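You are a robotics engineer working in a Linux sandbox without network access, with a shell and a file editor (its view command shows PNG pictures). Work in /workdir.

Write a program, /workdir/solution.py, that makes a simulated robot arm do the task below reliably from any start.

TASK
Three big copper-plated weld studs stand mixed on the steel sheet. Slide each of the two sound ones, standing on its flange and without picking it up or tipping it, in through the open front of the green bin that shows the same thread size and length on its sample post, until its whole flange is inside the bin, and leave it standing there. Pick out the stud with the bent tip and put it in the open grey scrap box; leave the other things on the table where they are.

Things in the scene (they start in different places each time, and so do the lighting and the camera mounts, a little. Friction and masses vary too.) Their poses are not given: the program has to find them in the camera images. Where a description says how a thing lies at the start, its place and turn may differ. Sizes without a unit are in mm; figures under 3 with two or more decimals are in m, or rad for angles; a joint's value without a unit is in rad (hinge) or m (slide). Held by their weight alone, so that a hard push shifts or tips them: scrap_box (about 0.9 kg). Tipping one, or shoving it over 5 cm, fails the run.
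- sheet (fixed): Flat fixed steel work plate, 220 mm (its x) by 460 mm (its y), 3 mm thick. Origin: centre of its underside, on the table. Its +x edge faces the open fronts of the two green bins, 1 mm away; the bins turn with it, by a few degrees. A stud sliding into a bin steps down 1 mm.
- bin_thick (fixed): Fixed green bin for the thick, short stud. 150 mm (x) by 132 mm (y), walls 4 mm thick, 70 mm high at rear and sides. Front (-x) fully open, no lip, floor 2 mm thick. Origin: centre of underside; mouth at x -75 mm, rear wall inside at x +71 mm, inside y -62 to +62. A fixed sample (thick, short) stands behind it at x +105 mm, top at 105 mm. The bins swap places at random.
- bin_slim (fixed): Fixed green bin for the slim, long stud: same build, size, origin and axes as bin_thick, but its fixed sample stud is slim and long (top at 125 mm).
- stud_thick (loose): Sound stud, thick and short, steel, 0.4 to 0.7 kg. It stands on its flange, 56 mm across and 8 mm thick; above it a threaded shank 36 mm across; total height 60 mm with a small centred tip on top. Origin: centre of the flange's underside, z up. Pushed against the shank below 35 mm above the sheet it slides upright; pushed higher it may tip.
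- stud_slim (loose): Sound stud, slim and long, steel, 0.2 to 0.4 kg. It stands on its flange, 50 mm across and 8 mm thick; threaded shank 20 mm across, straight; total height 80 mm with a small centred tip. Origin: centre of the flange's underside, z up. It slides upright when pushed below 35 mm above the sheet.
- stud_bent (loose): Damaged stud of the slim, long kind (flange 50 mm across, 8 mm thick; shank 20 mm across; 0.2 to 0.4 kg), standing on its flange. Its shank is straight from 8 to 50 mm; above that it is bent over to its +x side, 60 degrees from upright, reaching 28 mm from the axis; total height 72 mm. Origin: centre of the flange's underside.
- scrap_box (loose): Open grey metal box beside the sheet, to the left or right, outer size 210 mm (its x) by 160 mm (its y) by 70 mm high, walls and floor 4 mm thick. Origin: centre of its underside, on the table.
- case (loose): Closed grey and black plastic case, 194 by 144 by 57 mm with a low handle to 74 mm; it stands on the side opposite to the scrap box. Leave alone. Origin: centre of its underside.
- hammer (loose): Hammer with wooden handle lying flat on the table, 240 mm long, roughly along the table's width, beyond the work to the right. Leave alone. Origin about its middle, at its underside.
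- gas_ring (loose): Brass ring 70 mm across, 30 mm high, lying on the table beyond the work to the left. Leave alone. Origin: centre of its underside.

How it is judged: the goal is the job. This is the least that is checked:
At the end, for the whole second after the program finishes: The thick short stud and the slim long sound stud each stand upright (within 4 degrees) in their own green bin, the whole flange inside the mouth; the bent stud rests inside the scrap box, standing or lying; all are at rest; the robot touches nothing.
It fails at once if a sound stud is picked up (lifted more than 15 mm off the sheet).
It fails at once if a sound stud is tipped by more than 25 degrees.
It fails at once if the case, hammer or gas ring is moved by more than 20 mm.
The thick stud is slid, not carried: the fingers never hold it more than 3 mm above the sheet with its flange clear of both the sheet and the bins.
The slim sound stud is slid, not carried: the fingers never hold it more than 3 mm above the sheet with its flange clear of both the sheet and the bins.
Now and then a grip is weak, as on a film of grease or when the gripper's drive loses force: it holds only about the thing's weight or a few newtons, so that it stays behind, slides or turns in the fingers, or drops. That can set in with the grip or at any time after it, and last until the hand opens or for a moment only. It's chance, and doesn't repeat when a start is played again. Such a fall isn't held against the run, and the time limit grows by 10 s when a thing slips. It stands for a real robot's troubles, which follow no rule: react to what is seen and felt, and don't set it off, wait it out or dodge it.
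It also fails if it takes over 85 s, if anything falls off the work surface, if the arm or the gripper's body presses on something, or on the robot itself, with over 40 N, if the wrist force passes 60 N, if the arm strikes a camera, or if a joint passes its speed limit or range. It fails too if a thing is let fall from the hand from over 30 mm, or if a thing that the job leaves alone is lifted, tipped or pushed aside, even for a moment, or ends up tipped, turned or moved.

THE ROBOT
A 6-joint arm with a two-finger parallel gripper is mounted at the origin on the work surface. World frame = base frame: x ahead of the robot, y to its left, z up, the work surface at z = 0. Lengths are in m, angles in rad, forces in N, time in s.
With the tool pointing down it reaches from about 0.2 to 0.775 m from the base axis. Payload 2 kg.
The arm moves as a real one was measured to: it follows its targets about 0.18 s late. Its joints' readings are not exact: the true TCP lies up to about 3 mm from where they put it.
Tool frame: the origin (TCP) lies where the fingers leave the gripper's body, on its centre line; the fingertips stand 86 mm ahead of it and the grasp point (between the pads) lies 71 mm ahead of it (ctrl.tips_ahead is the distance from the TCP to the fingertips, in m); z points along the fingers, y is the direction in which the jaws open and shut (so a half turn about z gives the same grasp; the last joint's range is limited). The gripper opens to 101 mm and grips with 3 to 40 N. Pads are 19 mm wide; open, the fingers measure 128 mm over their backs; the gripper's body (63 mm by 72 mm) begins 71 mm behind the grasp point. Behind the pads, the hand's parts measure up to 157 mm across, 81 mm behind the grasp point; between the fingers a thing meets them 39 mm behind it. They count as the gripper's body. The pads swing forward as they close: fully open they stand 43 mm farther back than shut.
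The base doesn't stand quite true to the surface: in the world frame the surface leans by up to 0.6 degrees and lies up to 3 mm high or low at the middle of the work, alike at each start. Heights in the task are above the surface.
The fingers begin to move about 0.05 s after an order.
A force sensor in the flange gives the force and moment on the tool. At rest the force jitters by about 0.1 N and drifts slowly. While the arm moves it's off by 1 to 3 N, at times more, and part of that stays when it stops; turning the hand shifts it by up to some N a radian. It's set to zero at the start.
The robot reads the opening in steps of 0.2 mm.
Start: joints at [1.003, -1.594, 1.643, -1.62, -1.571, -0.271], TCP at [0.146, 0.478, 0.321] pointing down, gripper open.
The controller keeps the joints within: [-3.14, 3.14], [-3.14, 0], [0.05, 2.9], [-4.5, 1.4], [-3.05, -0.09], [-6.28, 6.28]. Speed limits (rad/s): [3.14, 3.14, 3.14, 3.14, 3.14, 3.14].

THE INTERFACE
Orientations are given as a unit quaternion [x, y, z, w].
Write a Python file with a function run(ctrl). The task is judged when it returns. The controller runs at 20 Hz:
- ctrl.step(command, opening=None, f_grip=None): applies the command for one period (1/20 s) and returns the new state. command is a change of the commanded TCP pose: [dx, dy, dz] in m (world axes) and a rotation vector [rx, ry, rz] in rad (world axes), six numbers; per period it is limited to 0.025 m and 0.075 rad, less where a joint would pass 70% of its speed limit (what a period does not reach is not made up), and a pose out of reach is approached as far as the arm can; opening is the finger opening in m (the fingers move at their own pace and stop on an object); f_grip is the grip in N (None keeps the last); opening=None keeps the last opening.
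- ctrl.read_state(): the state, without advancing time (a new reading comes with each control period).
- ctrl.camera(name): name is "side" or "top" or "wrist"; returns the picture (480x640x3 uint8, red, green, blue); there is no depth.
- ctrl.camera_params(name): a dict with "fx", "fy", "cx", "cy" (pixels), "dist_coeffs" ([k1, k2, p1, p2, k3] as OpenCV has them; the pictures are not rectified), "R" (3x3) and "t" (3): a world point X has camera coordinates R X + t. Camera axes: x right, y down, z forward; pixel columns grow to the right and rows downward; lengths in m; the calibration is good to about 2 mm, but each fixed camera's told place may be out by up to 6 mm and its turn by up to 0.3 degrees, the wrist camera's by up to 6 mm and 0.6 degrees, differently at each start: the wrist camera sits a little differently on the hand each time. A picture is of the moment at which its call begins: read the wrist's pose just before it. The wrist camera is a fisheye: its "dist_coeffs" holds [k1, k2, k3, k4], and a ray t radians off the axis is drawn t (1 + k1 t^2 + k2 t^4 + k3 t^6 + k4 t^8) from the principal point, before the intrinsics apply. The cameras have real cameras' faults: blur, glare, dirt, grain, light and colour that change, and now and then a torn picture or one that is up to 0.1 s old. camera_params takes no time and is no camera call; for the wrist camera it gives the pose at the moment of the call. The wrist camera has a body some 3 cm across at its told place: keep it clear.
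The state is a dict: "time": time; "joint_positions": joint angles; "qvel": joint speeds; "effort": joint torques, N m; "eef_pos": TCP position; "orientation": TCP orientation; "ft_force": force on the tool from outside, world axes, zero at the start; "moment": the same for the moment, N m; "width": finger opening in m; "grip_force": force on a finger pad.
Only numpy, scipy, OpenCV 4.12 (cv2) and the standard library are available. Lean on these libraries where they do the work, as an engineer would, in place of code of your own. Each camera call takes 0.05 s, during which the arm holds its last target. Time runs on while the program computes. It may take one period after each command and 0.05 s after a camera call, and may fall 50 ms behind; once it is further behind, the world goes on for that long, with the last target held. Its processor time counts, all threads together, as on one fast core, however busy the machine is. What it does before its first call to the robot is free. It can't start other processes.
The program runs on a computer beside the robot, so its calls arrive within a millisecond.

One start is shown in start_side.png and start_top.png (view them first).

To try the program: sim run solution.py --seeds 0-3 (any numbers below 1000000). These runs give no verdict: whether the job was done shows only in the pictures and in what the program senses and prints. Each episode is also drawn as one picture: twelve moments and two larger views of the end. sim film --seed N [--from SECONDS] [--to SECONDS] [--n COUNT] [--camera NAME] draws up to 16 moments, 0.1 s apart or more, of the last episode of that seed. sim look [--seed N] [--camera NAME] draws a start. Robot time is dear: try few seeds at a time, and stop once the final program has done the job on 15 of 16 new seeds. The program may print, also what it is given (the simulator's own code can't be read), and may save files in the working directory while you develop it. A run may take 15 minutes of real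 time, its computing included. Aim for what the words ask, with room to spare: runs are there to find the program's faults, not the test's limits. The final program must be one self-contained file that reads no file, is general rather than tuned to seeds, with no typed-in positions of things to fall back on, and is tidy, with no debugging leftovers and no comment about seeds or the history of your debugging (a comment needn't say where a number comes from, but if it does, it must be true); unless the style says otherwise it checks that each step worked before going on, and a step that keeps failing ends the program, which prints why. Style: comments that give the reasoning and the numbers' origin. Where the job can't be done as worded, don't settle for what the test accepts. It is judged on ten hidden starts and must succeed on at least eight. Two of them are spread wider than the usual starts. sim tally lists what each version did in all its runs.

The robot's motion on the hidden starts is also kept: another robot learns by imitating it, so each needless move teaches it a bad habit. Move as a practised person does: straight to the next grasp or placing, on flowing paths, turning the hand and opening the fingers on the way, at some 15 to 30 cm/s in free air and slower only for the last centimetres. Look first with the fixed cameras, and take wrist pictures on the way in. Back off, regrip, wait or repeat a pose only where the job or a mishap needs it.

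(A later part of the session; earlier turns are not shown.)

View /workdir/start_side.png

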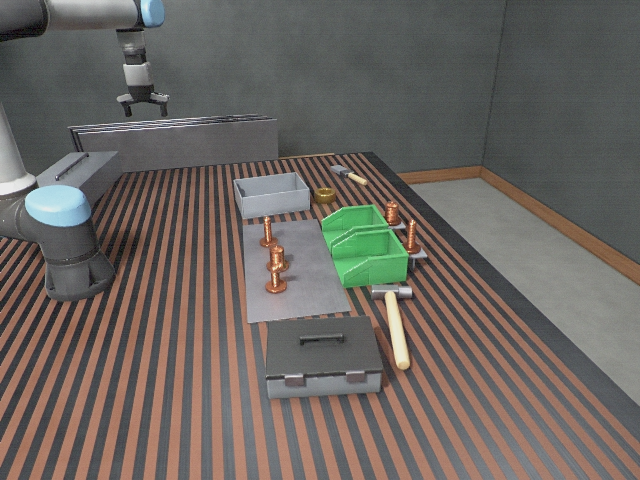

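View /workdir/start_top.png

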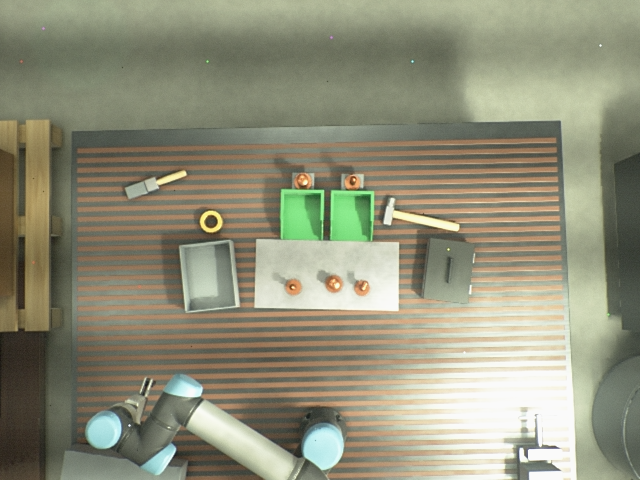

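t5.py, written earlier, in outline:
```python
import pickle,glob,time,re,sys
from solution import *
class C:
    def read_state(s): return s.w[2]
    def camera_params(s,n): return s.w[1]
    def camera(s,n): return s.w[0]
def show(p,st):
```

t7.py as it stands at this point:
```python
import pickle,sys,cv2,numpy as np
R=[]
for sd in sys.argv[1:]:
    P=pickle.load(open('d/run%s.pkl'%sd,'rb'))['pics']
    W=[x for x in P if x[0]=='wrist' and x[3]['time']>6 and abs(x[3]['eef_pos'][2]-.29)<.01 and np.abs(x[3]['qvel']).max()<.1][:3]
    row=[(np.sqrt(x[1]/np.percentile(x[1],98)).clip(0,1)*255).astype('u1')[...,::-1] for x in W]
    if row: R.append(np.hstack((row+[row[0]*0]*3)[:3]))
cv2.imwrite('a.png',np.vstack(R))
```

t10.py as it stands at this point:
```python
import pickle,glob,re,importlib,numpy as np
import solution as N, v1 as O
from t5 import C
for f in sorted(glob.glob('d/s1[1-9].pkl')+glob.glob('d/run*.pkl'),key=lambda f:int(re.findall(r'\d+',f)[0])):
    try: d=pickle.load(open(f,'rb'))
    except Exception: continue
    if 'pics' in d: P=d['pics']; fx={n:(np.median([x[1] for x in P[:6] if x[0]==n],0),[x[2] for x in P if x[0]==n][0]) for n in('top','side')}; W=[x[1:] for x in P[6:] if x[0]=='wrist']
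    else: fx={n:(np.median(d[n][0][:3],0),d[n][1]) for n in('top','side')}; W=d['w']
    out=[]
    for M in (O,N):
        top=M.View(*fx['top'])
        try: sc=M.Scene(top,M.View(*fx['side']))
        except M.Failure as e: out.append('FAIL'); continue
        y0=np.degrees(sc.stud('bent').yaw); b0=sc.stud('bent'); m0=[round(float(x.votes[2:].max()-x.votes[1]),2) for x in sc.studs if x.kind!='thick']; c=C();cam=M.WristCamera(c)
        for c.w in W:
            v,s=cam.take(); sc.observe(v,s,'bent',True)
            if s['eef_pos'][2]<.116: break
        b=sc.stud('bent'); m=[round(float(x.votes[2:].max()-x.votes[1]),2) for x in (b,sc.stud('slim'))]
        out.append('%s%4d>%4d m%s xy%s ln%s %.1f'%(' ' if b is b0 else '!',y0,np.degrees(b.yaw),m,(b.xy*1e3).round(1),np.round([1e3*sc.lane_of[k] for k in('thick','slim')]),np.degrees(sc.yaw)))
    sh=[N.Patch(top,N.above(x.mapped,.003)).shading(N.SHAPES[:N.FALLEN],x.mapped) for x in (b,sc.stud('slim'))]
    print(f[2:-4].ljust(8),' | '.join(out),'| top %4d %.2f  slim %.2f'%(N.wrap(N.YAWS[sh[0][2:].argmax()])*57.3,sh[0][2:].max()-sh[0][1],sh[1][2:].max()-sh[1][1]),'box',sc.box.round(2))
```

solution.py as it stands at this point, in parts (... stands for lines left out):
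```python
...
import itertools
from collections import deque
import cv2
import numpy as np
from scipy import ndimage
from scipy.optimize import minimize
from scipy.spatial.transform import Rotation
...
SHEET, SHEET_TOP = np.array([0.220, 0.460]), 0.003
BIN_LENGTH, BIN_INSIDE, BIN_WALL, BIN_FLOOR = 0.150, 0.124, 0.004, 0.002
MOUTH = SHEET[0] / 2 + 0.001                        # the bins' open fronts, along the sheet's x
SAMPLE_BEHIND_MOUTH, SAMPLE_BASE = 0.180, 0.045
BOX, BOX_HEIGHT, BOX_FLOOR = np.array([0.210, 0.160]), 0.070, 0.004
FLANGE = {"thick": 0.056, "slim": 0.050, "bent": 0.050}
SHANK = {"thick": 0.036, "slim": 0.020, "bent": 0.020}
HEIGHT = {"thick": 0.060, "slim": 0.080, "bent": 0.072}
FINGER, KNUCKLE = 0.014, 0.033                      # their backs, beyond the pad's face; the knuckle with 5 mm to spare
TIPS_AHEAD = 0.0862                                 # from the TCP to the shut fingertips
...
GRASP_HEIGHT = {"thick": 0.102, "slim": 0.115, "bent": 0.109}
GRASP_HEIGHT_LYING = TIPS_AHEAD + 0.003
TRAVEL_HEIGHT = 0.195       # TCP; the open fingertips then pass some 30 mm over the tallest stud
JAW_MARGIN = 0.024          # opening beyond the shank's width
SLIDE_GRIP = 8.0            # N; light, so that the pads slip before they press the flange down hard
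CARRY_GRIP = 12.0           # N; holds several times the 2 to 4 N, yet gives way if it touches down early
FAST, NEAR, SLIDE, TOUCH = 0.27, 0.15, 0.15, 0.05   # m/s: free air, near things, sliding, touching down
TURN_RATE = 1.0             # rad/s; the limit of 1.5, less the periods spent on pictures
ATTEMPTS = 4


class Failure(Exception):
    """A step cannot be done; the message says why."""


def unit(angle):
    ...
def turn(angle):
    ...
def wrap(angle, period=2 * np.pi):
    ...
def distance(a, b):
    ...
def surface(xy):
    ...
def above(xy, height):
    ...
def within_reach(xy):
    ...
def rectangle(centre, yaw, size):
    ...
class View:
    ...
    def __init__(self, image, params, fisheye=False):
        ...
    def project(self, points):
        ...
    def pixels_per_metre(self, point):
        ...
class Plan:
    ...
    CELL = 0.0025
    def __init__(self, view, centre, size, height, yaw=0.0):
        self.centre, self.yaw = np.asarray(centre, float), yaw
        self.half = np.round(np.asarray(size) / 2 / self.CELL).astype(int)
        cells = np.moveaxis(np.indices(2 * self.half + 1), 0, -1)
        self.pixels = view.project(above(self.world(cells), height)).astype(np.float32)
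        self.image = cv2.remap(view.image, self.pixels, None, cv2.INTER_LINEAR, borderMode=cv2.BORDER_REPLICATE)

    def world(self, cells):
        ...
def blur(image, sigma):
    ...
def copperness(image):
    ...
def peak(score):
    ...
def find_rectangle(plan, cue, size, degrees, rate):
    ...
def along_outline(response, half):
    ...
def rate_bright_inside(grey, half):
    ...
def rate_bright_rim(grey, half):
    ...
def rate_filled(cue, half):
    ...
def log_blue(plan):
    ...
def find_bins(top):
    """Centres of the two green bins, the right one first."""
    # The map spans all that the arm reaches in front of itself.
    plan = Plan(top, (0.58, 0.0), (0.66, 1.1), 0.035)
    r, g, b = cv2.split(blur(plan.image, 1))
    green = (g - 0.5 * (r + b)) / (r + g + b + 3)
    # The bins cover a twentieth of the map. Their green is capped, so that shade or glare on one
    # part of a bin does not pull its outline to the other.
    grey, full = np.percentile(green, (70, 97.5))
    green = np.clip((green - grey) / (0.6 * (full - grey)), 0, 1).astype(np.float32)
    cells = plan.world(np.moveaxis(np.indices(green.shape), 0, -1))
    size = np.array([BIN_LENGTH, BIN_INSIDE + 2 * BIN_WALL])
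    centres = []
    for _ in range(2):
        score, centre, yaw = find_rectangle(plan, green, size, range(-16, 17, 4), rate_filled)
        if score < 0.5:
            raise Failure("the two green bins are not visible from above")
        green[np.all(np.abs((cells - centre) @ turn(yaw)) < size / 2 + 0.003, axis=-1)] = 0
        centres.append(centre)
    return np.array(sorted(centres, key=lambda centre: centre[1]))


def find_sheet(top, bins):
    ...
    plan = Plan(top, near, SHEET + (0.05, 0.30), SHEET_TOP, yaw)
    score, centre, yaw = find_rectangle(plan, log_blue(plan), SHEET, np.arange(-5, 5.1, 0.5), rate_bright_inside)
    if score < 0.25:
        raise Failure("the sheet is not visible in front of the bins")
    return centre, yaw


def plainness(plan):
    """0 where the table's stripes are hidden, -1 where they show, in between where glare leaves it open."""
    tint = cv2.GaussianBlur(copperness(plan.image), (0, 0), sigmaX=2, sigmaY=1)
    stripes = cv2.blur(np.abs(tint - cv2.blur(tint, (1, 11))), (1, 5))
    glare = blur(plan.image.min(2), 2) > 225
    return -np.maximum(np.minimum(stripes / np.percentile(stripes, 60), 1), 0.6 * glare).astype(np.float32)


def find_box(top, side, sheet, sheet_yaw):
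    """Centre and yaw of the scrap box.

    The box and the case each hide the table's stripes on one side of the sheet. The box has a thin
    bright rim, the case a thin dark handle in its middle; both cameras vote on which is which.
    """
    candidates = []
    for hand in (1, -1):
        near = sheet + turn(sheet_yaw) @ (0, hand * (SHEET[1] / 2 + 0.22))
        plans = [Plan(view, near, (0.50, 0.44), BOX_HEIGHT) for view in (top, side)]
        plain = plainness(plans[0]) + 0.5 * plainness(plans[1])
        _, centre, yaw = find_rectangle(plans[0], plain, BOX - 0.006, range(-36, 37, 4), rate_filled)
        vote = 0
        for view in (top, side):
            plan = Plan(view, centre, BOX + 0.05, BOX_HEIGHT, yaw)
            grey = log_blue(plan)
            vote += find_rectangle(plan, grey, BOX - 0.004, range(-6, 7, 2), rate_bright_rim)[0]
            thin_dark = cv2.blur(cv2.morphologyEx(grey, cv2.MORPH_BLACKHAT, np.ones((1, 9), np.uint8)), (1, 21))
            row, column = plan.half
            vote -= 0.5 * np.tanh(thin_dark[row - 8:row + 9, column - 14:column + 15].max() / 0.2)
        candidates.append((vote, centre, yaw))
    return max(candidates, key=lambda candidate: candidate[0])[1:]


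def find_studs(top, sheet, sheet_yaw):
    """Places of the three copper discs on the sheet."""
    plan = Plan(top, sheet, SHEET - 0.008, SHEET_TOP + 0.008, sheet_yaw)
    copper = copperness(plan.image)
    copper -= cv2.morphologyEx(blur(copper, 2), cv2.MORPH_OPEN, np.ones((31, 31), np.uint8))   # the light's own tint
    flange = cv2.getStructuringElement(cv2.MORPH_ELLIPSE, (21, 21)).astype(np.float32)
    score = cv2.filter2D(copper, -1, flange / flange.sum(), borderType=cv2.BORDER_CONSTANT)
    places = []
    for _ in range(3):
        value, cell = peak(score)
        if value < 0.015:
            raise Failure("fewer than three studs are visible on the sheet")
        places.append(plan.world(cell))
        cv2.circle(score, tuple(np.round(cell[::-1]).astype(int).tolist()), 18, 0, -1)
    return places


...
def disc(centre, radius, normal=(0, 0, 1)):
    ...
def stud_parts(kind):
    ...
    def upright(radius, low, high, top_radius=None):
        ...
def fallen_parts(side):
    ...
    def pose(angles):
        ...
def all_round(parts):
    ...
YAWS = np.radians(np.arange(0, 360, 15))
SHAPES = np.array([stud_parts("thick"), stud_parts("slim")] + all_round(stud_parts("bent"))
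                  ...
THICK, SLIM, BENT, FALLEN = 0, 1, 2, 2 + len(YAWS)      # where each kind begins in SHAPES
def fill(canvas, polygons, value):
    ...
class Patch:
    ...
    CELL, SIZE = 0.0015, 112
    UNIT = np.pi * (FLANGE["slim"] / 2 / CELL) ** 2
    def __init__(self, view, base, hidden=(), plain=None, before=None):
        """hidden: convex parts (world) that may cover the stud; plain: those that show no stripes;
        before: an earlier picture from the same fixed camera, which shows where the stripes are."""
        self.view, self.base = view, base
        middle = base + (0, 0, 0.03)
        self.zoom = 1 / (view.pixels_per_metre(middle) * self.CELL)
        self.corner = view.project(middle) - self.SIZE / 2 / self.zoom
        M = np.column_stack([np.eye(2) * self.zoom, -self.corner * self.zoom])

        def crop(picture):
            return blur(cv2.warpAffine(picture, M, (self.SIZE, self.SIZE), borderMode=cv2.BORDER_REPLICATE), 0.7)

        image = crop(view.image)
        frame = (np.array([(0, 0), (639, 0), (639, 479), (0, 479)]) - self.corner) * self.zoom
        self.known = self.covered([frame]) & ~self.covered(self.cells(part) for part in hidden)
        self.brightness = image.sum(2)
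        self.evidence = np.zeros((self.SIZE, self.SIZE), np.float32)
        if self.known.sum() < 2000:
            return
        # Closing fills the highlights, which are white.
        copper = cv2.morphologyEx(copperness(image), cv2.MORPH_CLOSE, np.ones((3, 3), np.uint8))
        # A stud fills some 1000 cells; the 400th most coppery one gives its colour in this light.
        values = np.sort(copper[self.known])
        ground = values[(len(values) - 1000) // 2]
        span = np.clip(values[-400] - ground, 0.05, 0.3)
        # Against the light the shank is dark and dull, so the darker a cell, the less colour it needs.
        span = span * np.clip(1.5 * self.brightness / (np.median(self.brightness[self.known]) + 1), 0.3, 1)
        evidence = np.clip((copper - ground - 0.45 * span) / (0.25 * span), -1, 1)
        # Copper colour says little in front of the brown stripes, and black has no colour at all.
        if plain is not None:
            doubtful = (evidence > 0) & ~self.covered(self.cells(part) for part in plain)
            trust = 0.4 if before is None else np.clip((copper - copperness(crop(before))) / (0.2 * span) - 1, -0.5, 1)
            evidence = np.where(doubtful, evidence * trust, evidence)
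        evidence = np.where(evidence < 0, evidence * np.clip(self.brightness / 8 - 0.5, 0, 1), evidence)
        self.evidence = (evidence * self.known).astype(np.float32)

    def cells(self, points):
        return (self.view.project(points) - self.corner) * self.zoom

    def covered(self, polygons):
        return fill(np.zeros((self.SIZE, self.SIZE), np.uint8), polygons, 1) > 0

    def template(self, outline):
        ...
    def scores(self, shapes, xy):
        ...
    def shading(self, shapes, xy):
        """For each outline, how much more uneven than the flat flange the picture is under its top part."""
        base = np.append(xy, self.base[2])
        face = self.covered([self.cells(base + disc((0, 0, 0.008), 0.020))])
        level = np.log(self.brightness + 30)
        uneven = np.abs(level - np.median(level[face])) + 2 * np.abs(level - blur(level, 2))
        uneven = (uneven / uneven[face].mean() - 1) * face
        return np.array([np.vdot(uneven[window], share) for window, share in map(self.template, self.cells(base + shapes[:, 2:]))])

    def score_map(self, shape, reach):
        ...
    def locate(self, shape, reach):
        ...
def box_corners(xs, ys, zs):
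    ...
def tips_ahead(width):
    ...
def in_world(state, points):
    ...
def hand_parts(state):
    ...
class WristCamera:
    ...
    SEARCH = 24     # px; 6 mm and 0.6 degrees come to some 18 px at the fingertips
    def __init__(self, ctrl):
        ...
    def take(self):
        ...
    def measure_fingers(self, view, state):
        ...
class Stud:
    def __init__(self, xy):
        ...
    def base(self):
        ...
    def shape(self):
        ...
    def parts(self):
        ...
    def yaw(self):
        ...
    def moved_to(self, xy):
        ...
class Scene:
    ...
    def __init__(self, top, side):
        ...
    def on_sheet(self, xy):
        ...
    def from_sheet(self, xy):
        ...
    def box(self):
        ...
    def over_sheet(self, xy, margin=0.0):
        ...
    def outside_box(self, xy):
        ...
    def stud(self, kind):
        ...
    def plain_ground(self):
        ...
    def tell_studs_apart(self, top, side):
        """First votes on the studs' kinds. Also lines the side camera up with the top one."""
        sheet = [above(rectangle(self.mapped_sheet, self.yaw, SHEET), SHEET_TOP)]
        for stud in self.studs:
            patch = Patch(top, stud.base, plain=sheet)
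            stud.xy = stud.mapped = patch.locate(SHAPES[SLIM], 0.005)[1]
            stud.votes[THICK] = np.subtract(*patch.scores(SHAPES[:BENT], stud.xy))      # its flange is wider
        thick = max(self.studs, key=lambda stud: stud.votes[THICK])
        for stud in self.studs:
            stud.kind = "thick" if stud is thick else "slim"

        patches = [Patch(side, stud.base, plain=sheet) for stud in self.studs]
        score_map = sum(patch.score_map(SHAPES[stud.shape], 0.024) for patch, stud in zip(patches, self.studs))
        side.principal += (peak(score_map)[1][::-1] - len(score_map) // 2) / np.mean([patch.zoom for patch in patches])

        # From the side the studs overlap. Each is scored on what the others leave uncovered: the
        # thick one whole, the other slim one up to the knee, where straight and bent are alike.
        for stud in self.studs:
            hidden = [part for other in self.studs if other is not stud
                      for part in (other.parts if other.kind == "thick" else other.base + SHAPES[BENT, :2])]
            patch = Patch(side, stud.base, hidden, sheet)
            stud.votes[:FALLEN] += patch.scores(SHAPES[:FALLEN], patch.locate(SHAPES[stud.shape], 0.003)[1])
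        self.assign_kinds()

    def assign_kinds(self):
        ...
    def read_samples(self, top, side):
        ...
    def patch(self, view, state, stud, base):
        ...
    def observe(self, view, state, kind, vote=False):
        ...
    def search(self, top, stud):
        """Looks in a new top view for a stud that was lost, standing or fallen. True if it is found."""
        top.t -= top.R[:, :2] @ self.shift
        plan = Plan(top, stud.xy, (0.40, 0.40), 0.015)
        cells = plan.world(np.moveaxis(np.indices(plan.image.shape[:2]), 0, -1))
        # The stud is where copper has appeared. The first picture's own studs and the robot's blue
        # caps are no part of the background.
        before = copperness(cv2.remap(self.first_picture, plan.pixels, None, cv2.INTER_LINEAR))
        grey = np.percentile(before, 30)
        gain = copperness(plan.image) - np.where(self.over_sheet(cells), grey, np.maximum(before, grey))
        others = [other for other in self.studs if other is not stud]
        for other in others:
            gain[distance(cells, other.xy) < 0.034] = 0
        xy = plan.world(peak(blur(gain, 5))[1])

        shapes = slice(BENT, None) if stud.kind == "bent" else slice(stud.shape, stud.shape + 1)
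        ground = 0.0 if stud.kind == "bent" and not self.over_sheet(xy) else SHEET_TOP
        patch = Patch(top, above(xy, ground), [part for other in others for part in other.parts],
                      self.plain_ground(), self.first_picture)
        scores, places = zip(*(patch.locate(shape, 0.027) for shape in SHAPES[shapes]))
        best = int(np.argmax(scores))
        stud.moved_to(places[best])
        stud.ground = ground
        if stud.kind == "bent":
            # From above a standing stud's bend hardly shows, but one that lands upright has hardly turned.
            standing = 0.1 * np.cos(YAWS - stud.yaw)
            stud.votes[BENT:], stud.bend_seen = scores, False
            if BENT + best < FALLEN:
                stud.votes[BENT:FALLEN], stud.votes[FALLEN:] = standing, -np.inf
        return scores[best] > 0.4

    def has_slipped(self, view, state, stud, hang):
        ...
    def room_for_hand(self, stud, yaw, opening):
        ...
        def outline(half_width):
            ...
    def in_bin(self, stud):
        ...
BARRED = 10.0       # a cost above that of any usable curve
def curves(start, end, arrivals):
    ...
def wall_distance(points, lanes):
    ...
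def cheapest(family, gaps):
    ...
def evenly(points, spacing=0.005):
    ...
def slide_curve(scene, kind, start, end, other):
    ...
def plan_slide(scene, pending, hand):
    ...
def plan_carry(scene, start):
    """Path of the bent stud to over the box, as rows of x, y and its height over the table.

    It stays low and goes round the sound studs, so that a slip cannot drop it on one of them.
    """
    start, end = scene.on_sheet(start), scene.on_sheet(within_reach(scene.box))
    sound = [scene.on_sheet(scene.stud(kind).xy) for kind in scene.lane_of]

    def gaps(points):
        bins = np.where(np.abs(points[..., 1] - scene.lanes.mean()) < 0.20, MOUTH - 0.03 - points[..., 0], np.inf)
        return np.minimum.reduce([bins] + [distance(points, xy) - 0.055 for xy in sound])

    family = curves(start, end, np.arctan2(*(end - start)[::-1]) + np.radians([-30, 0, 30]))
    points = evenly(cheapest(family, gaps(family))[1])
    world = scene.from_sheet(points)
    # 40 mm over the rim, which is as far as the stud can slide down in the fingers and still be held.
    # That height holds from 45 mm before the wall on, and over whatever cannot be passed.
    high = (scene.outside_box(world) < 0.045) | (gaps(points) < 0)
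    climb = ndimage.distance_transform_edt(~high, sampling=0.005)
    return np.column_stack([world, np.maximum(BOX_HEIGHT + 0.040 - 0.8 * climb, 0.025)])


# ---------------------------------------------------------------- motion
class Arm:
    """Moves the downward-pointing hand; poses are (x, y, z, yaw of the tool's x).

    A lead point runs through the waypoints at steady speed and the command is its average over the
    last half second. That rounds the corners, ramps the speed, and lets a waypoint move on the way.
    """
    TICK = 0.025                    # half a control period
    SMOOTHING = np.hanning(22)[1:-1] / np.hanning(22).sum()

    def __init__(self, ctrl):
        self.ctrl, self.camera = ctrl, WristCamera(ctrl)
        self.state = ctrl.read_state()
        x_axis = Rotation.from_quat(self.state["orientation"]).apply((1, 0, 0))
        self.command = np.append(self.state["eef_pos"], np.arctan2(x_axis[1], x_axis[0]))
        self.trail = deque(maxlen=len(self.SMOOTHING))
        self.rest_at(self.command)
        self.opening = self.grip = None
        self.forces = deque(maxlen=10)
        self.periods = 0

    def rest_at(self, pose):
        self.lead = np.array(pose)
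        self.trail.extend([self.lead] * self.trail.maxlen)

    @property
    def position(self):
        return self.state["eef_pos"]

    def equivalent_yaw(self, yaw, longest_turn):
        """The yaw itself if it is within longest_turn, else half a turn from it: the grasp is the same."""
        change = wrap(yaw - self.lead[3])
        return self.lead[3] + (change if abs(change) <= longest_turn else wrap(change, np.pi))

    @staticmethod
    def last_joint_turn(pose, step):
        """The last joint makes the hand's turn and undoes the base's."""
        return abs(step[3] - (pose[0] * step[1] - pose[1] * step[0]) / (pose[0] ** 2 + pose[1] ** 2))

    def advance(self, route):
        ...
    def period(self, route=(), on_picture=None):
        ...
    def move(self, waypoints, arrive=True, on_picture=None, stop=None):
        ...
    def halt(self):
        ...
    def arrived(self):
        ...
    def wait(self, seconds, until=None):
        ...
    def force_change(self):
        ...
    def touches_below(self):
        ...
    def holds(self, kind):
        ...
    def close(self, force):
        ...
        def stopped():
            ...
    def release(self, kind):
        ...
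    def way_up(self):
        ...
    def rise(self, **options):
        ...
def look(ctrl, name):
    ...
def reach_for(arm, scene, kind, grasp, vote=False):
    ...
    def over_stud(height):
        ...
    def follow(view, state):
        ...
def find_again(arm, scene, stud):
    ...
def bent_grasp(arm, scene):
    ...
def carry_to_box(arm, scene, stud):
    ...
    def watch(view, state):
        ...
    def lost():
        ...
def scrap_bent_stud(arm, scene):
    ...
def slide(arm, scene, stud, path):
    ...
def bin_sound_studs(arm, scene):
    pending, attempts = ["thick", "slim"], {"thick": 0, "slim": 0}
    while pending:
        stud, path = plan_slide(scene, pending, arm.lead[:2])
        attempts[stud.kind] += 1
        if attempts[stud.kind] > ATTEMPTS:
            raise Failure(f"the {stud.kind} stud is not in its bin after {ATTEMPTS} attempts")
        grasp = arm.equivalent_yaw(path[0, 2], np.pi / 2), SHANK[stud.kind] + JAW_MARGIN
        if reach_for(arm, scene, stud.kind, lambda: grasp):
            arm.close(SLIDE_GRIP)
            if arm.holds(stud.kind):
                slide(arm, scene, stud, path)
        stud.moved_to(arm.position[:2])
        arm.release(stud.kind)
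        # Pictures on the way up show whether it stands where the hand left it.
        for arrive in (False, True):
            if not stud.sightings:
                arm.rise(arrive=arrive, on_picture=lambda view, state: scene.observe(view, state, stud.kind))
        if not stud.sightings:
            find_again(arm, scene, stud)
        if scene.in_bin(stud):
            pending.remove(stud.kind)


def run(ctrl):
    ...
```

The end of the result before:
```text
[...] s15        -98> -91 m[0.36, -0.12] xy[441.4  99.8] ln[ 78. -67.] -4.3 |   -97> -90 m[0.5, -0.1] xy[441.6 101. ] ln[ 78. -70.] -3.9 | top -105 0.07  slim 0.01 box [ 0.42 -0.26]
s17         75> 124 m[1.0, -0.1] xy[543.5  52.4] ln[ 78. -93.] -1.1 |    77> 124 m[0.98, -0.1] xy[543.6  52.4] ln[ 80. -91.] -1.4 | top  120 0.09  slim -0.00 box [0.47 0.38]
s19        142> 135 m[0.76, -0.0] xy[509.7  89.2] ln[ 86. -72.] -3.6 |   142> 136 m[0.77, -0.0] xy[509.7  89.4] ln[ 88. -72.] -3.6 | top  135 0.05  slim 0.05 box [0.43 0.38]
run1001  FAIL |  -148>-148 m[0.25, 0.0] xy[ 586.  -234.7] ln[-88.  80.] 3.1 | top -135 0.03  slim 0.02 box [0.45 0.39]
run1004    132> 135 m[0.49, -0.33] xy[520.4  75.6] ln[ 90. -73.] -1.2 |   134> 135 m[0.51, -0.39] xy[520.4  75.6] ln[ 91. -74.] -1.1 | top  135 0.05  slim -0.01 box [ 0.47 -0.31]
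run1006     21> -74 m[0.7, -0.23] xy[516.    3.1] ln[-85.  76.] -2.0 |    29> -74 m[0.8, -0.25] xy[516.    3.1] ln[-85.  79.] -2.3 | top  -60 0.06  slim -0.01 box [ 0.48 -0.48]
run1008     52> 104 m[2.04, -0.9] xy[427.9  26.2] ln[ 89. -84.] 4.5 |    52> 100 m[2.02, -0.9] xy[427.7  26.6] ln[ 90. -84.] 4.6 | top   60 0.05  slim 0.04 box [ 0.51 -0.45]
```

```bash
cd /workdir; cat > t11.py <<'E'
import pickle
from solution import *
from t5 import C
def load(sd):
    P=pickle.load(open('d/run%s.pkl'%sd,'rb'))['pics']
    return P,[View(np.median([x[1] for x in P[:6] if x[0]==n],0),[x[2] for x in P if x[0]==n][0]) for n in('top','side')]
P,(top,side)=load(1001); sc=Scene(top,side); rows=[]
for hand in(1,-1):
    near=sc.mapped_sheet+turn(sc.yaw)@(0,hand*.45); pl=[Plan(v,near,(.5,.44),.07) for v in(top,side)]
    plain=plainness(pl[0])+.5*plainness(pl[1]); s,c,y=find_rectangle(pl[0],plain,BOX-.006,range(-36,37,4),rate_filled); print(hand,s,c,np.degrees(y))
    G=lambda x:cv2.cvtColor((x*255).astype('f4'),cv2.COLOR_GRAY2BGR)
    ims=[pl[0].image[...,::-1].copy(),pl[1].image[...,::-1].copy(),G(1+plainness(pl[0])),G(1+plainness(pl[1]))]
    for im in ims: cv2.polylines(im,[((rectangle(c,y,BOX)-near)/.0025+pl[0].half)[:,::-1].astype('i4')],1,(255,0,255))
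    rows+=ims
    for v in(top,side):
        plan=Plan(v,c,BOX+.05,.07,y);g=log_blue(plan);r,cc=plan.half
        print('  rim',find_rectangle(plan,g,BOX-.004,range(-6,7,2),rate_bright_rim)[0],'handle',cv2.blur(cv2.morphologyEx(g,cv2.MORPH_BLACKHAT,np.ones((1,9),'u1')),(1,21))[r-8:r+9,cc-14:cc+15].max())
A=np.hstack(rows)
P,(top,side)=load(1008); sc=Scene(top,side); c=C();cam=WristCamera(c);E=[];I=[];K=[]
for x in P[6:]:
    c.w=x[1:];v,s=cam.take();sc.observe(v,s,'bent',True);b=sc.stud('bent')
    if 1.7<s['time']<4.1:
        p=sc.patch(v,s,b,b.base);E.append(G(p.evidence*.4+.5)); M=np.column_stack([np.eye(2)*p.zoom,-p.corner*p.zoom]);im=cv2.warpAffine(v.image,M,(112,112));I.append(im[...,::-1]);K.append(G(copperness(im)*4+.3))
B=np.vstack([np.hstack(E),np.hstack(I),np.hstack(K)]);B=cv2.resize(B,None,fx=A.shape[1]/B.shape[1],fy=A.shape[1]/B.shape[1])
cv2.imwrite('a.png',cv2.resize(np.vstack([A,B]).clip(0,255).astype('u1'),None,fx=1.3,fy=1.3))
E
python3 t11.py
```

View /workdir/a.png

```text
1 -0.3766658306121826 [0.45273088 0.39109993] 0.0
  rim 0.2779039740562439 handle 0.22583362
  rim 0.29404282569885254 handle 0.096485816
-1 -0.4612630009651184 [ 0.50211739 -0.31026298] -36.0
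  rim 0.023929934948682785 handle 0.013726779
  rim 0.06699255853891373 handle 0.056995437
```

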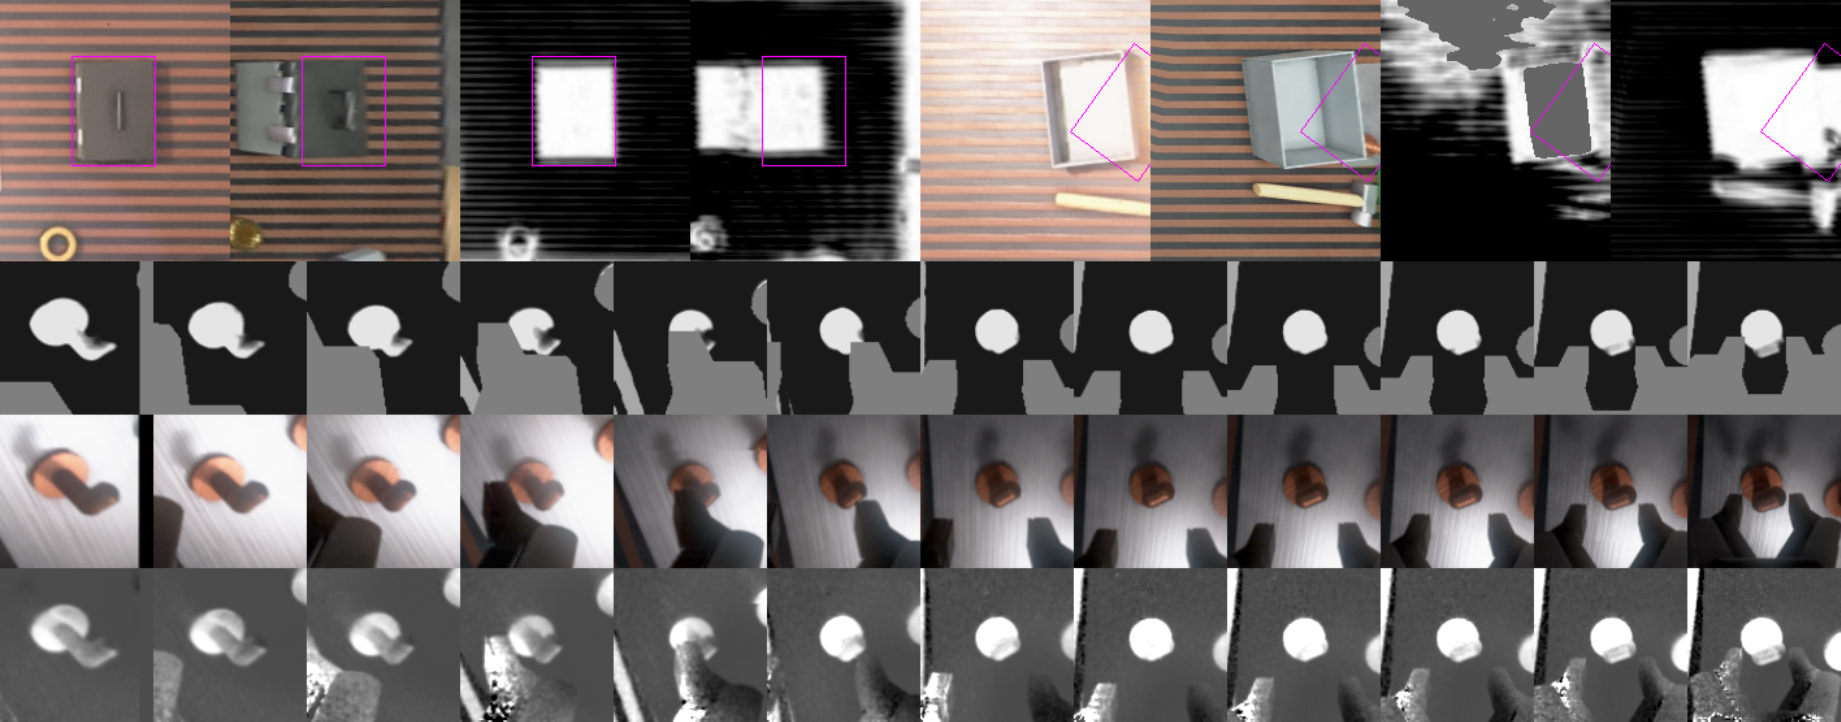

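```bash
cd /workdir; python3 - <<'E'
s=open('solution.py').read()
def rep(a,b,n=1):
    global s
    assert s.count(a)==n,a
    s=s.replace(a,b)
def cut(a,b,new):
    global s
    i=s.index(a); j=s.index(b,i); s=s[:i]+new+s[j:]
rep('''        green[np.all(np.abs((cells - centre) @ turn(yaw)) < size / 2 + 0.003, axis=-1)] = 0
        centres.append(centre)
''','''        this_bin = np.all(np.abs((cells - centre) @ turn(yaw)) < size / 2 + 0.006, axis=-1)
        centres.append(np.average(cells[this_bin], axis=0, weights=green[this_bin]))
        green[this_bin] = 0
''')
rep("cells = plan.world(np.moveaxis(np.indices(green.shape), 0, -1))\n    size","cells, size")
rep("cells, size = np.array([BIN_LENGTH","cells, size = plan.points, np.array([BIN_LENGTH")
rep('''        cells = np.moveaxis(np.indices(2 * self.half + 1), 0, -1)
        self.pixels = view.project(above(self.world(cells), height))''','''        self.points = self.world(np.moveaxis(np.indices(2 * self.half + 1), 0, -1))
        self.pixels = view.project(above(self.points, height))''')
rep('''        cells = plan.world(np.moveaxis(np.indices(plan.image.shape[:2]), 0, -1))
''','')
rep("self.over_sheet(cells)","self.over_sheet(plan.points)"); rep("distance(cells, other.xy)","distance(plan.points, other.xy)")
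rep("cells, size = plan.points, np.array","size = np.array"); rep("np.abs((cells - centre)","np.abs((plan.points - centre)"); rep("np.average(cells[this_bin]","np.average(plan.points[this_bin]")
cut("def plainness","def find_studs",'''def plainness(plan):
    """0 where the table's stripes are hidden, -1 where they show."""
    tint = cv2.GaussianBlur(copperness(plan.image), (0, 0), sigmaX=2, sigmaY=1)
    stripes = cv2.blur(np.abs(tint - cv2.blur(tint, (1, 11))), (1, 5))
    return -np.minimum(stripes / np.percentile(stripes, 60), 1).astype(np.float32)


def box_likeness(view, centre, yaw):
    """The box has a thin bright rim; the case has none, but a thin dark handle in its middle."""
    plan = Plan(view, centre, BOX + 0.05, BOX_HEIGHT, yaw)
    grey = log_blue(plan)
    rim = find_rectangle(plan, grey, BOX - 0.004, range(-4, 5, 2), rate_bright_rim)[0]
    thin_dark = cv2.blur(cv2.morphologyEx(grey, cv2.MORPH_BLACKHAT, np.ones((1, 9), np.uint8)), (1, 21))
    row, column = plan.half
    return rim - 0.5 * np.tanh(thin_dark[row - 8:row + 9, column - 14:column + 15].max() / 0.2)


def find_box(top, side, sheet, sheet_yaw):
    """Centre and yaw of the scrap box, which stands on one side of the sheet and the case on the other.

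    Glare can hide the stripes and blur the rim, so each cue in each camera puts up its own candidate
    and all of them judge it.
    """
    candidates = []
    for hand in (1, -1):
        near = sheet + turn(sheet_yaw) @ (0, hand * (SHEET[1] / 2 + 0.21))
        plans = [Plan(view, near, (0.46, 0.42), BOX_HEIGHT) for view in (top, side)]
        plain = 0.7 * plainness(plans[0]) + 0.3 * plainness(plans[1])
        for cue, rate in [(plain, rate_filled)] + [(log_blue(plan), rate_bright_rim) for plan in plans]:
            _, centre, yaw = find_rectangle(plans[0], cue, BOX - 0.004, range(-18, 19, 3), rate)
            inside = np.all(np.abs((plans[0].points - centre) @ turn(yaw)) < BOX / 2, axis=-1)
            vote = box_likeness(top, centre, yaw) + box_likeness(side, centre, yaw) + 2 * plain[inside].mean()
            candidates.append((vote, centre, yaw))
    #DBG
    return max(candidates, key=lambda candidate: candidate[0])[1:]


''')
cut("        # Against the light the shank","    def cells(self",'''        # Against the light the shank is dark and dull, so the darker a cell, the less colour it needs.
        light = self.brightness / (np.median(self.brightness[self.known]) + 1)
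        needed = span * np.clip(1.5 * light, 0.3, 1)
        evidence = np.clip((copper - ground - 0.45 * needed) / (0.25 * needed), -1, 1)
        # Black has no colour to judge by, and what is darker than a shadow on plain ground may be shank.
        trust_grey, trust_copper = np.clip(self.brightness / 8 - 0.5, 0, 1), 1
        if plain is not None:
            on_plain = self.covered(self.cells(part) for part in plain)
            trust_grey *= np.where(on_plain, np.clip((light - 0.35) / 0.25, 0, 1), 1)
            # Copper colour says little in front of the brown stripes, unless it is new there.
            new = 0.4 if before is None else np.clip((copper - copperness(crop(before))) / (0.2 * span) - 1, -0.5, 1)
            trust_copper = np.where(on_plain, 1, new)
        self.evidence = (evidence * np.where(evidence < 0, trust_grey, trust_copper) * self.known).astype(np.float32)

''')
rep('''        return np.array([np.vdot(uneven[window], share) for window, share in map(self.template, self.cells(base + shapes[:, 2:]))])''','''        tops = self.cells(base + shapes[:, 2:])
        return np.array([np.vdot(uneven[window], share) for window, share in map(self.template, tops)])''')
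rep('''      # its flange is wider
''','''      # its flange is wider
            # From above the bend lies within the flange's outline but shows by its glints and shade.
            # That tells its direction well (within some 15 degrees), and less well whether it is there.
            shading = patch.shading(SHAPES[SLIM:FALLEN], stud.xy)
            best = shading[1:].max()
            stud.votes[BENT:FALLEN] = 4 * (shading[1:] - best) + 0.5 * (best - shading[0])
''')
cut("    def equivalent_yaw","    @staticmethod",'''    def equivalent_yaw(self, yaw, longest_turn, then=0.0):
        """The yaw itself if it is within longest_turn, else half a turn from it: the grasp is the same.

        then holds the turns from it that are to follow. All must stay within the last joint's range.
        """
        change = wrap(yaw - self.lead[3])
        yaw = self.lead[3] + (change if abs(change) <= longest_turn else wrap(change, np.pi))
        while np.max(yaw + then) > YAW_LIMIT:
            yaw -= np.pi
        while np.min(yaw + then) < -YAW_LIMIT:
            yaw += np.pi
        return yaw

''')
rep("ATTEMPTS = 4\n","YAW_LIMIT = 4.7             # the last joint (up to 6.28) stands at the base's angle (up to 1.3 here) less the yaw\nATTEMPTS = 4\n")
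rep("arm.equivalent_yaw(path[0, 2], np.pi / 2), SHANK","arm.equivalent_yaw(path[0, 2], np.pi / 2, path[:, 2] - path[0, 2]), SHANK")
open('solution.py','w').write(s.replace("    #DBG\n",""))
open('dbg.py','w').write(s.replace("    #DBG\n","    print('      box',[(round(float(c[0]),2),*c[1].round(2).tolist()) for c in candidates])\n"))
E
sed -i 's/import solution as N/import dbg as N/; s/s1\[1-9\]/s*/' t10.py; python3 t10.py
```

```text
      box [(1.14, 0.46, 0.3), (1.16, 0.45, 0.3), (1.16, 0.45, 0.3), (-0.6, 0.48, -0.47), (-0.57, 0.49, -0.47), (-0.87, 0.49, -0.5)]
run0        69>-150 m[0.97, -0.48] xy[448.2 -81.2] ln[-73.  89.] -5.0 |  -139>-149 m[1.07, -0.65] xy[448.2 -81.3] ln[-75.  86.] -4.6 | top -135 0.11  slim -0.00 box [0.45 0.3 ]
      box [(-0.62, 0.41, 0.35), (-0.82, 0.44, 0.37), (-0.49, 0.41, 0.32), (0.9, 0.5, -0.45), (0.93, 0.5, -0.45), (1.0, 0.5, -0.45)]
s1         150> 150 m[0.2, -0.41] xy[ 491.  -152.4] ln[-94.  79.] 4.3 |   156> 156 m[0.22, -0.59] xy[ 491.4 -152.5] ln[-93.  80.] 4.0 | top  165 0.08  slim -0.05 box [ 0.5  -0.46]
      box [(-0.62, 0.41, 0.35), (-0.82, 0.44, 0.37), (-0.48, 0.41, 0.32), (0.91, 0.5, -0.45), (0.92, 0.5, -0.45), (0.99, 0.5, -0.45)]
run1       150> 150 m[2.1, -1.07] xy[ 491.1 -152.3] ln[-94.  79.] 4.3 |   157> 150 m[2.35, -1.38] xy[ 491.7 -152.8] ln[-93.  81.] 3.9 | top  165 0.08  slim -0.05 box [ 0.5  -0.46]
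      box [(-1.29, 0.45, 0.43), (-1.49, 0.5, 0.44), (-0.98, 0.42, 0.5), (0.72, 0.43, -0.27), (0.72, 0.43, -0.27), (0.75, 0.43, -0.27)]
run2       126> 125 m[1.74, -0.25] xy[470.4 143.7] ln[-78.  86.] -3.8 |   135> 133 m[1.78, -0.3] xy[470.4 143.5] ln[-79.  86.] -3.9 | top  135 0.05  slim -0.01 box [ 0.42 -0.27]
      box [(1.16, 0.43, 0.39), (1.11, 0.43, 0.4), (1.12, 0.43, 0.39), (-0.89, 0.47, -0.42), (-1.5, 0.47, -0.54), (-1.54, 0.42, -0.56)]
s3         -41> -45 m[0.33, -0.49] xy[459.7 193.9] ln[-91.  80.] 0.9 |   -59> -45 m[0.36, -0.76] xy[459.5 194. ] ln[-90.  81.] 0.8 | top  -60 0.09  slim 0.01 box [0.43 0.4 ]
      box [(1.17, 0.43, 0.39), (1.11, 0.43, 0.4), (1.12, 0.43, 0.39), (-0.89, 0.47, -0.42), (-1.54, 0.47, -0.54), (-1.38, 0.42, -0.56)]
run3       -41> -45 m[1.08, -0.09] xy[458.8 193.2] ln[-91.  80.] 0.9 |   -58> -45 m[1.13, -0.26] xy[458.4 193.1] ln[-90.  81.] 0.8 | top  -60 0.09  slim 0.01 box [0.43 0.4 ]
      box [(0.46, 0.42, 0.5), (0.41, 0.42, 0.5), (0.45, 0.42, 0.5), (-0.82, 0.42, -0.38), (-1.37, 0.5, -0.2), (-0.94, 0.43, -0.41)]
run4      -175>-149 m[0.85, -0.19] xy[467.6 147. ] ln[-79.  81.] -3.9 |  -141>-149 m[0.99, -0.3] xy[467.6 147. ] ln[-79.  81.] -4.1 | top -135 0.17  slim -0.08 box [0.42 0.49]
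      box [(-0.86, 0.35, 0.54), (-0.76, 0.44, 0.68), (-1.49, 0.56, 0.47), (0.69, 0.44, -0.28), (0.59, 0.44, -0.28), (0.62, 0.45, -0.27)]
s5          85>-103 m[0.65, -0.47] xy[435.7 288.8] ln[ 80. -70.] -2.5 |   -95>-103 m[0.72, -0.7] xy[435.5 288.7] ln[ 80. -72.] -2.3 | top  -90 0.06  slim -0.02 box [ 0.44 -0.28]
      box [(-0.96, 0.41, 0.51), (-0.92, 0.43, 0.53), (-0.84, 0.41, 0.49), (1.17, 0.47, -0.29), (1.17, 0.46, -0.29), (1.12, 0.46, -0.29)]
s7          10> -29 m[0.49, -0.14] xy[502.2 101.8] ln[-84.  90.] -2.1 |   -38> -30 m[0.67, -0.26] xy[501.8 101.8] ln[-83.  91.] -2.4 | top  -45 0.06  slim 0.00 box [ 0.46 -0.29]
      box [(1.19, 0.43, 0.31), (1.15, 0.43, 0.31), (1.19, 0.43, 0.31), (-0.98, 0.47, -0.39), (-0.64, 0.55, -0.39), (-1.02, 0.47, -0.43)]
run8        34>  45 m[2.48, -0.02] xy[ 414.3 -175.9] ln[ 81. -82.] 2.3 |    40>  44 m[2.53, -0.24] xy[ 414.6 -175.5] ln[ 81. -82.] 2.2 | top   45 0.09  slim 0.02 box [0.43 0.32]
      box [(-1.15, 0.46, 0.39), (-1.08, 0.46, 0.39), (-1.29, 0.59, 0.5), (0.79, 0.47, -0.43), (0.84, 0.47, -0.42), (0.88, 0.47, -0.43)]
s9         -91> -89 m[0.37, -0.0] xy[468.3 -20. ] ln[ 90. -84.] 2.1 |   -89> -89 m[0.47, -0.12] xy[468.3 -20. ] ln[ 90. -86.] 2.4 | top  -90 0.16  slim -0.02 box [ 0.46 -0.43]
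      box [(-1.15, 0.46, 0.39), (-1.42, 0.46, 0.26), (-1.42, 0.47, 0.25), (0.7, 0.47, -0.43), (0.87, 0.47, -0.42), (0.89, 0.47, -0.43)]
run9       -91> -90 m[0.6, -0.01] xy[467.8 -20.9] ln[ 90. -84.] 2.1 |   -89> -89 m[0.71, -0.12] xy[467.8 -20.9] ln[ 89. -87.] 2.5 | top  -90 0.16  slim -0.02 box [ 0.46 -0.43]
      box [(1.02, 0.46, 0.29), (1.01, 0.46, 0.29), (1.02, 0.46, 0.29), (-0.81, 0.33, -0.48), (-0.9, 0.43, -0.49), (-1.53, 0.6, -0.48)]
run10     -143>-104 m[0.57, -0.18] xy[533.1  40. ] ln[-74.  71.] -3.2 |   -86> -90 m[0.54, -0.29] xy[532.1  40.1] ln[-74.  71.] -3.2 | top  -90 0.16  slim -0.02 box [0.46 0.28]
      box [(-0.56, 0.45, 0.38), (-1.51, 0.43, 0.23), (-0.71, 0.45, 0.36), (0.66, 0.49, -0.48), (0.73, 0.49, -0.49), (0.76, 0.49, -0.48)]
s11         -5>  -5 m[0.22, -0.34] xy[ 508.4 -286.5] ln[ 91. -80.] -4.3 |    34>  34 m[0.21, -0.56] xy[ 508.7 -285.8] ln[ 91. -81.] -4.3 | top   45 0.17  slim -0.02 box [ 0.5  -0.48]
      box [(0.24, 0.44, 0.47), (-1.14, 0.53, 0.69), (0.26, 0.44, 0.49), (-0.89, 0.46, -0.34), (-1.34, 0.41, -0.19), (-1.0, 0.44, -0.39)]
s13        179> 164 m[0.73, -0.22] xy[489.5 -20.3] ln[-72.  94.] -2.5 |   172> 165 m[0.81, -0.7] xy[489.5 -20.5] ln[-73.  91.] -1.8 | top -180 0.12  slim 0.06 box [0.43 0.49]
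      box [(-0.69, 0.49, 0.48), (-0.8, 0.47, 0.49), (-0.8, 0.58, 0.46), (1.0, 0.42, -0.26), (0.92, 0.42, -0.26), (0.89, 0.42, -0.26)]
s15        -98> -91 m[0.36, -0.12] xy[441.4  99.8] ln[ 78. -67.] -4.3 |  -102> -92 m[0.54, -0.46] xy[441.5 101.1] ln[ 78. -70.] -4.0 | top -105 0.07  slim 0.01 box [ 0.42 -0.26]
      box [(0.98, 0.46, 0.38), (1.03, 0.47, 0.39), (1.05, 0.46, 0.39), (-0.61, 0.4, -0.38), (-0.59, 0.39, -0.38), (-1.83, 0.6, -0.48)]
s17         75> 124 m[1.0, -0.1] xy[543.5  52.4] ln[ 78. -93.] -1.1 |   120> 120 m[1.01, -0.15] xy[543.6  52.4] ln[ 80. -91.] -1.5 | top  120 0.09  slim -0.00 box [0.47 0.39]
      box [(0.96, 0.44, 0.39), (0.97, 0.44, 0.39), (0.95, 0.44, 0.4), (-1.06, 0.43, -0.42), (-1.19, 0.48, -0.41), (-0.87, 0.44, -0.37)]
s19        142> 135 m[0.76, -0.0] xy[509.7  89.2] ln[ 86. -72.] -3.6 |   135> 136 m[0.78, 0.01] xy[509.6  89.7] ln[ 88. -72.] -3.7 | top  135 0.05  slim 0.05 box [0.44 0.38]
      box [(-0.54, 0.45, 0.39), (-0.64, 0.46, 0.4), (-0.75, 0.44, 0.38), (0.7, 0.49, -0.4), (0.72, 0.49, -0.41), (0.72, 0.5, -0.4)]
run1001  FAIL |  -147>-147 m[0.26, 0.01] xy[ 585.7 -234.8] ln[-89.  79.] 3.3 | top -120 0.03  slim 0.02 box [ 0.49 -0.41]
      box [(-0.92, 0.49, 0.4), (-1.1, 0.46, 0.41), (-0.94, 0.5, 0.37), (0.88, 0.47, -0.31), (0.79, 0.47, -0.32), (0.77, 0.47, -0.31)]
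run1004    132> 135 m[0.49, -0.33] xy[520.4  75.6] ln[ 90. -73.] -1.2 |   130> 135 m[0.54, -0.46] xy[520.4  75.6] ln[ 92. -73.] -1.1 | top  135 0.05  slim -0.01 box [ 0.47 -0.31]
      box [(-0.82, 0.4, 0.34), (-1.53, 0.48, 0.27), (-0.69, 0.41, 0.29), (0.94, 0.48, -0.48), (0.94, 0.48, -0.48), (0.94, 0.48, -0.48)]
run1006     21> -74 m[0.7, -0.23] xy[516.    3.1] ln[-85.  76.] -2.0 |   -65> -74 m[0.8, -0.55] xy[516.    3.1] ln[-84.  80.] -2.5 | top  -60 0.06  slim -0.01 box [ 0.48 -0.48]
      box [(-0.53, 0.43, 0.36), (-0.69, 0.45, 0.37), (-0.74, 0.42, 0.3), (0.63, 0.52, -0.46), (0.6, 0.52, -0.46), (0.61, 0.52, -0.46)]
run1008     52> 104 m[2.04, -0.9] xy[427.9  26.2] ln[ 89. -84.] 4.5 |    57>  83 m[1.99, -1.25] xy[427.6  26.7] ln[ 90. -84.] 4.5 | top   60 0.05  slim 0.04 box [ 0.51 -0.45]
```

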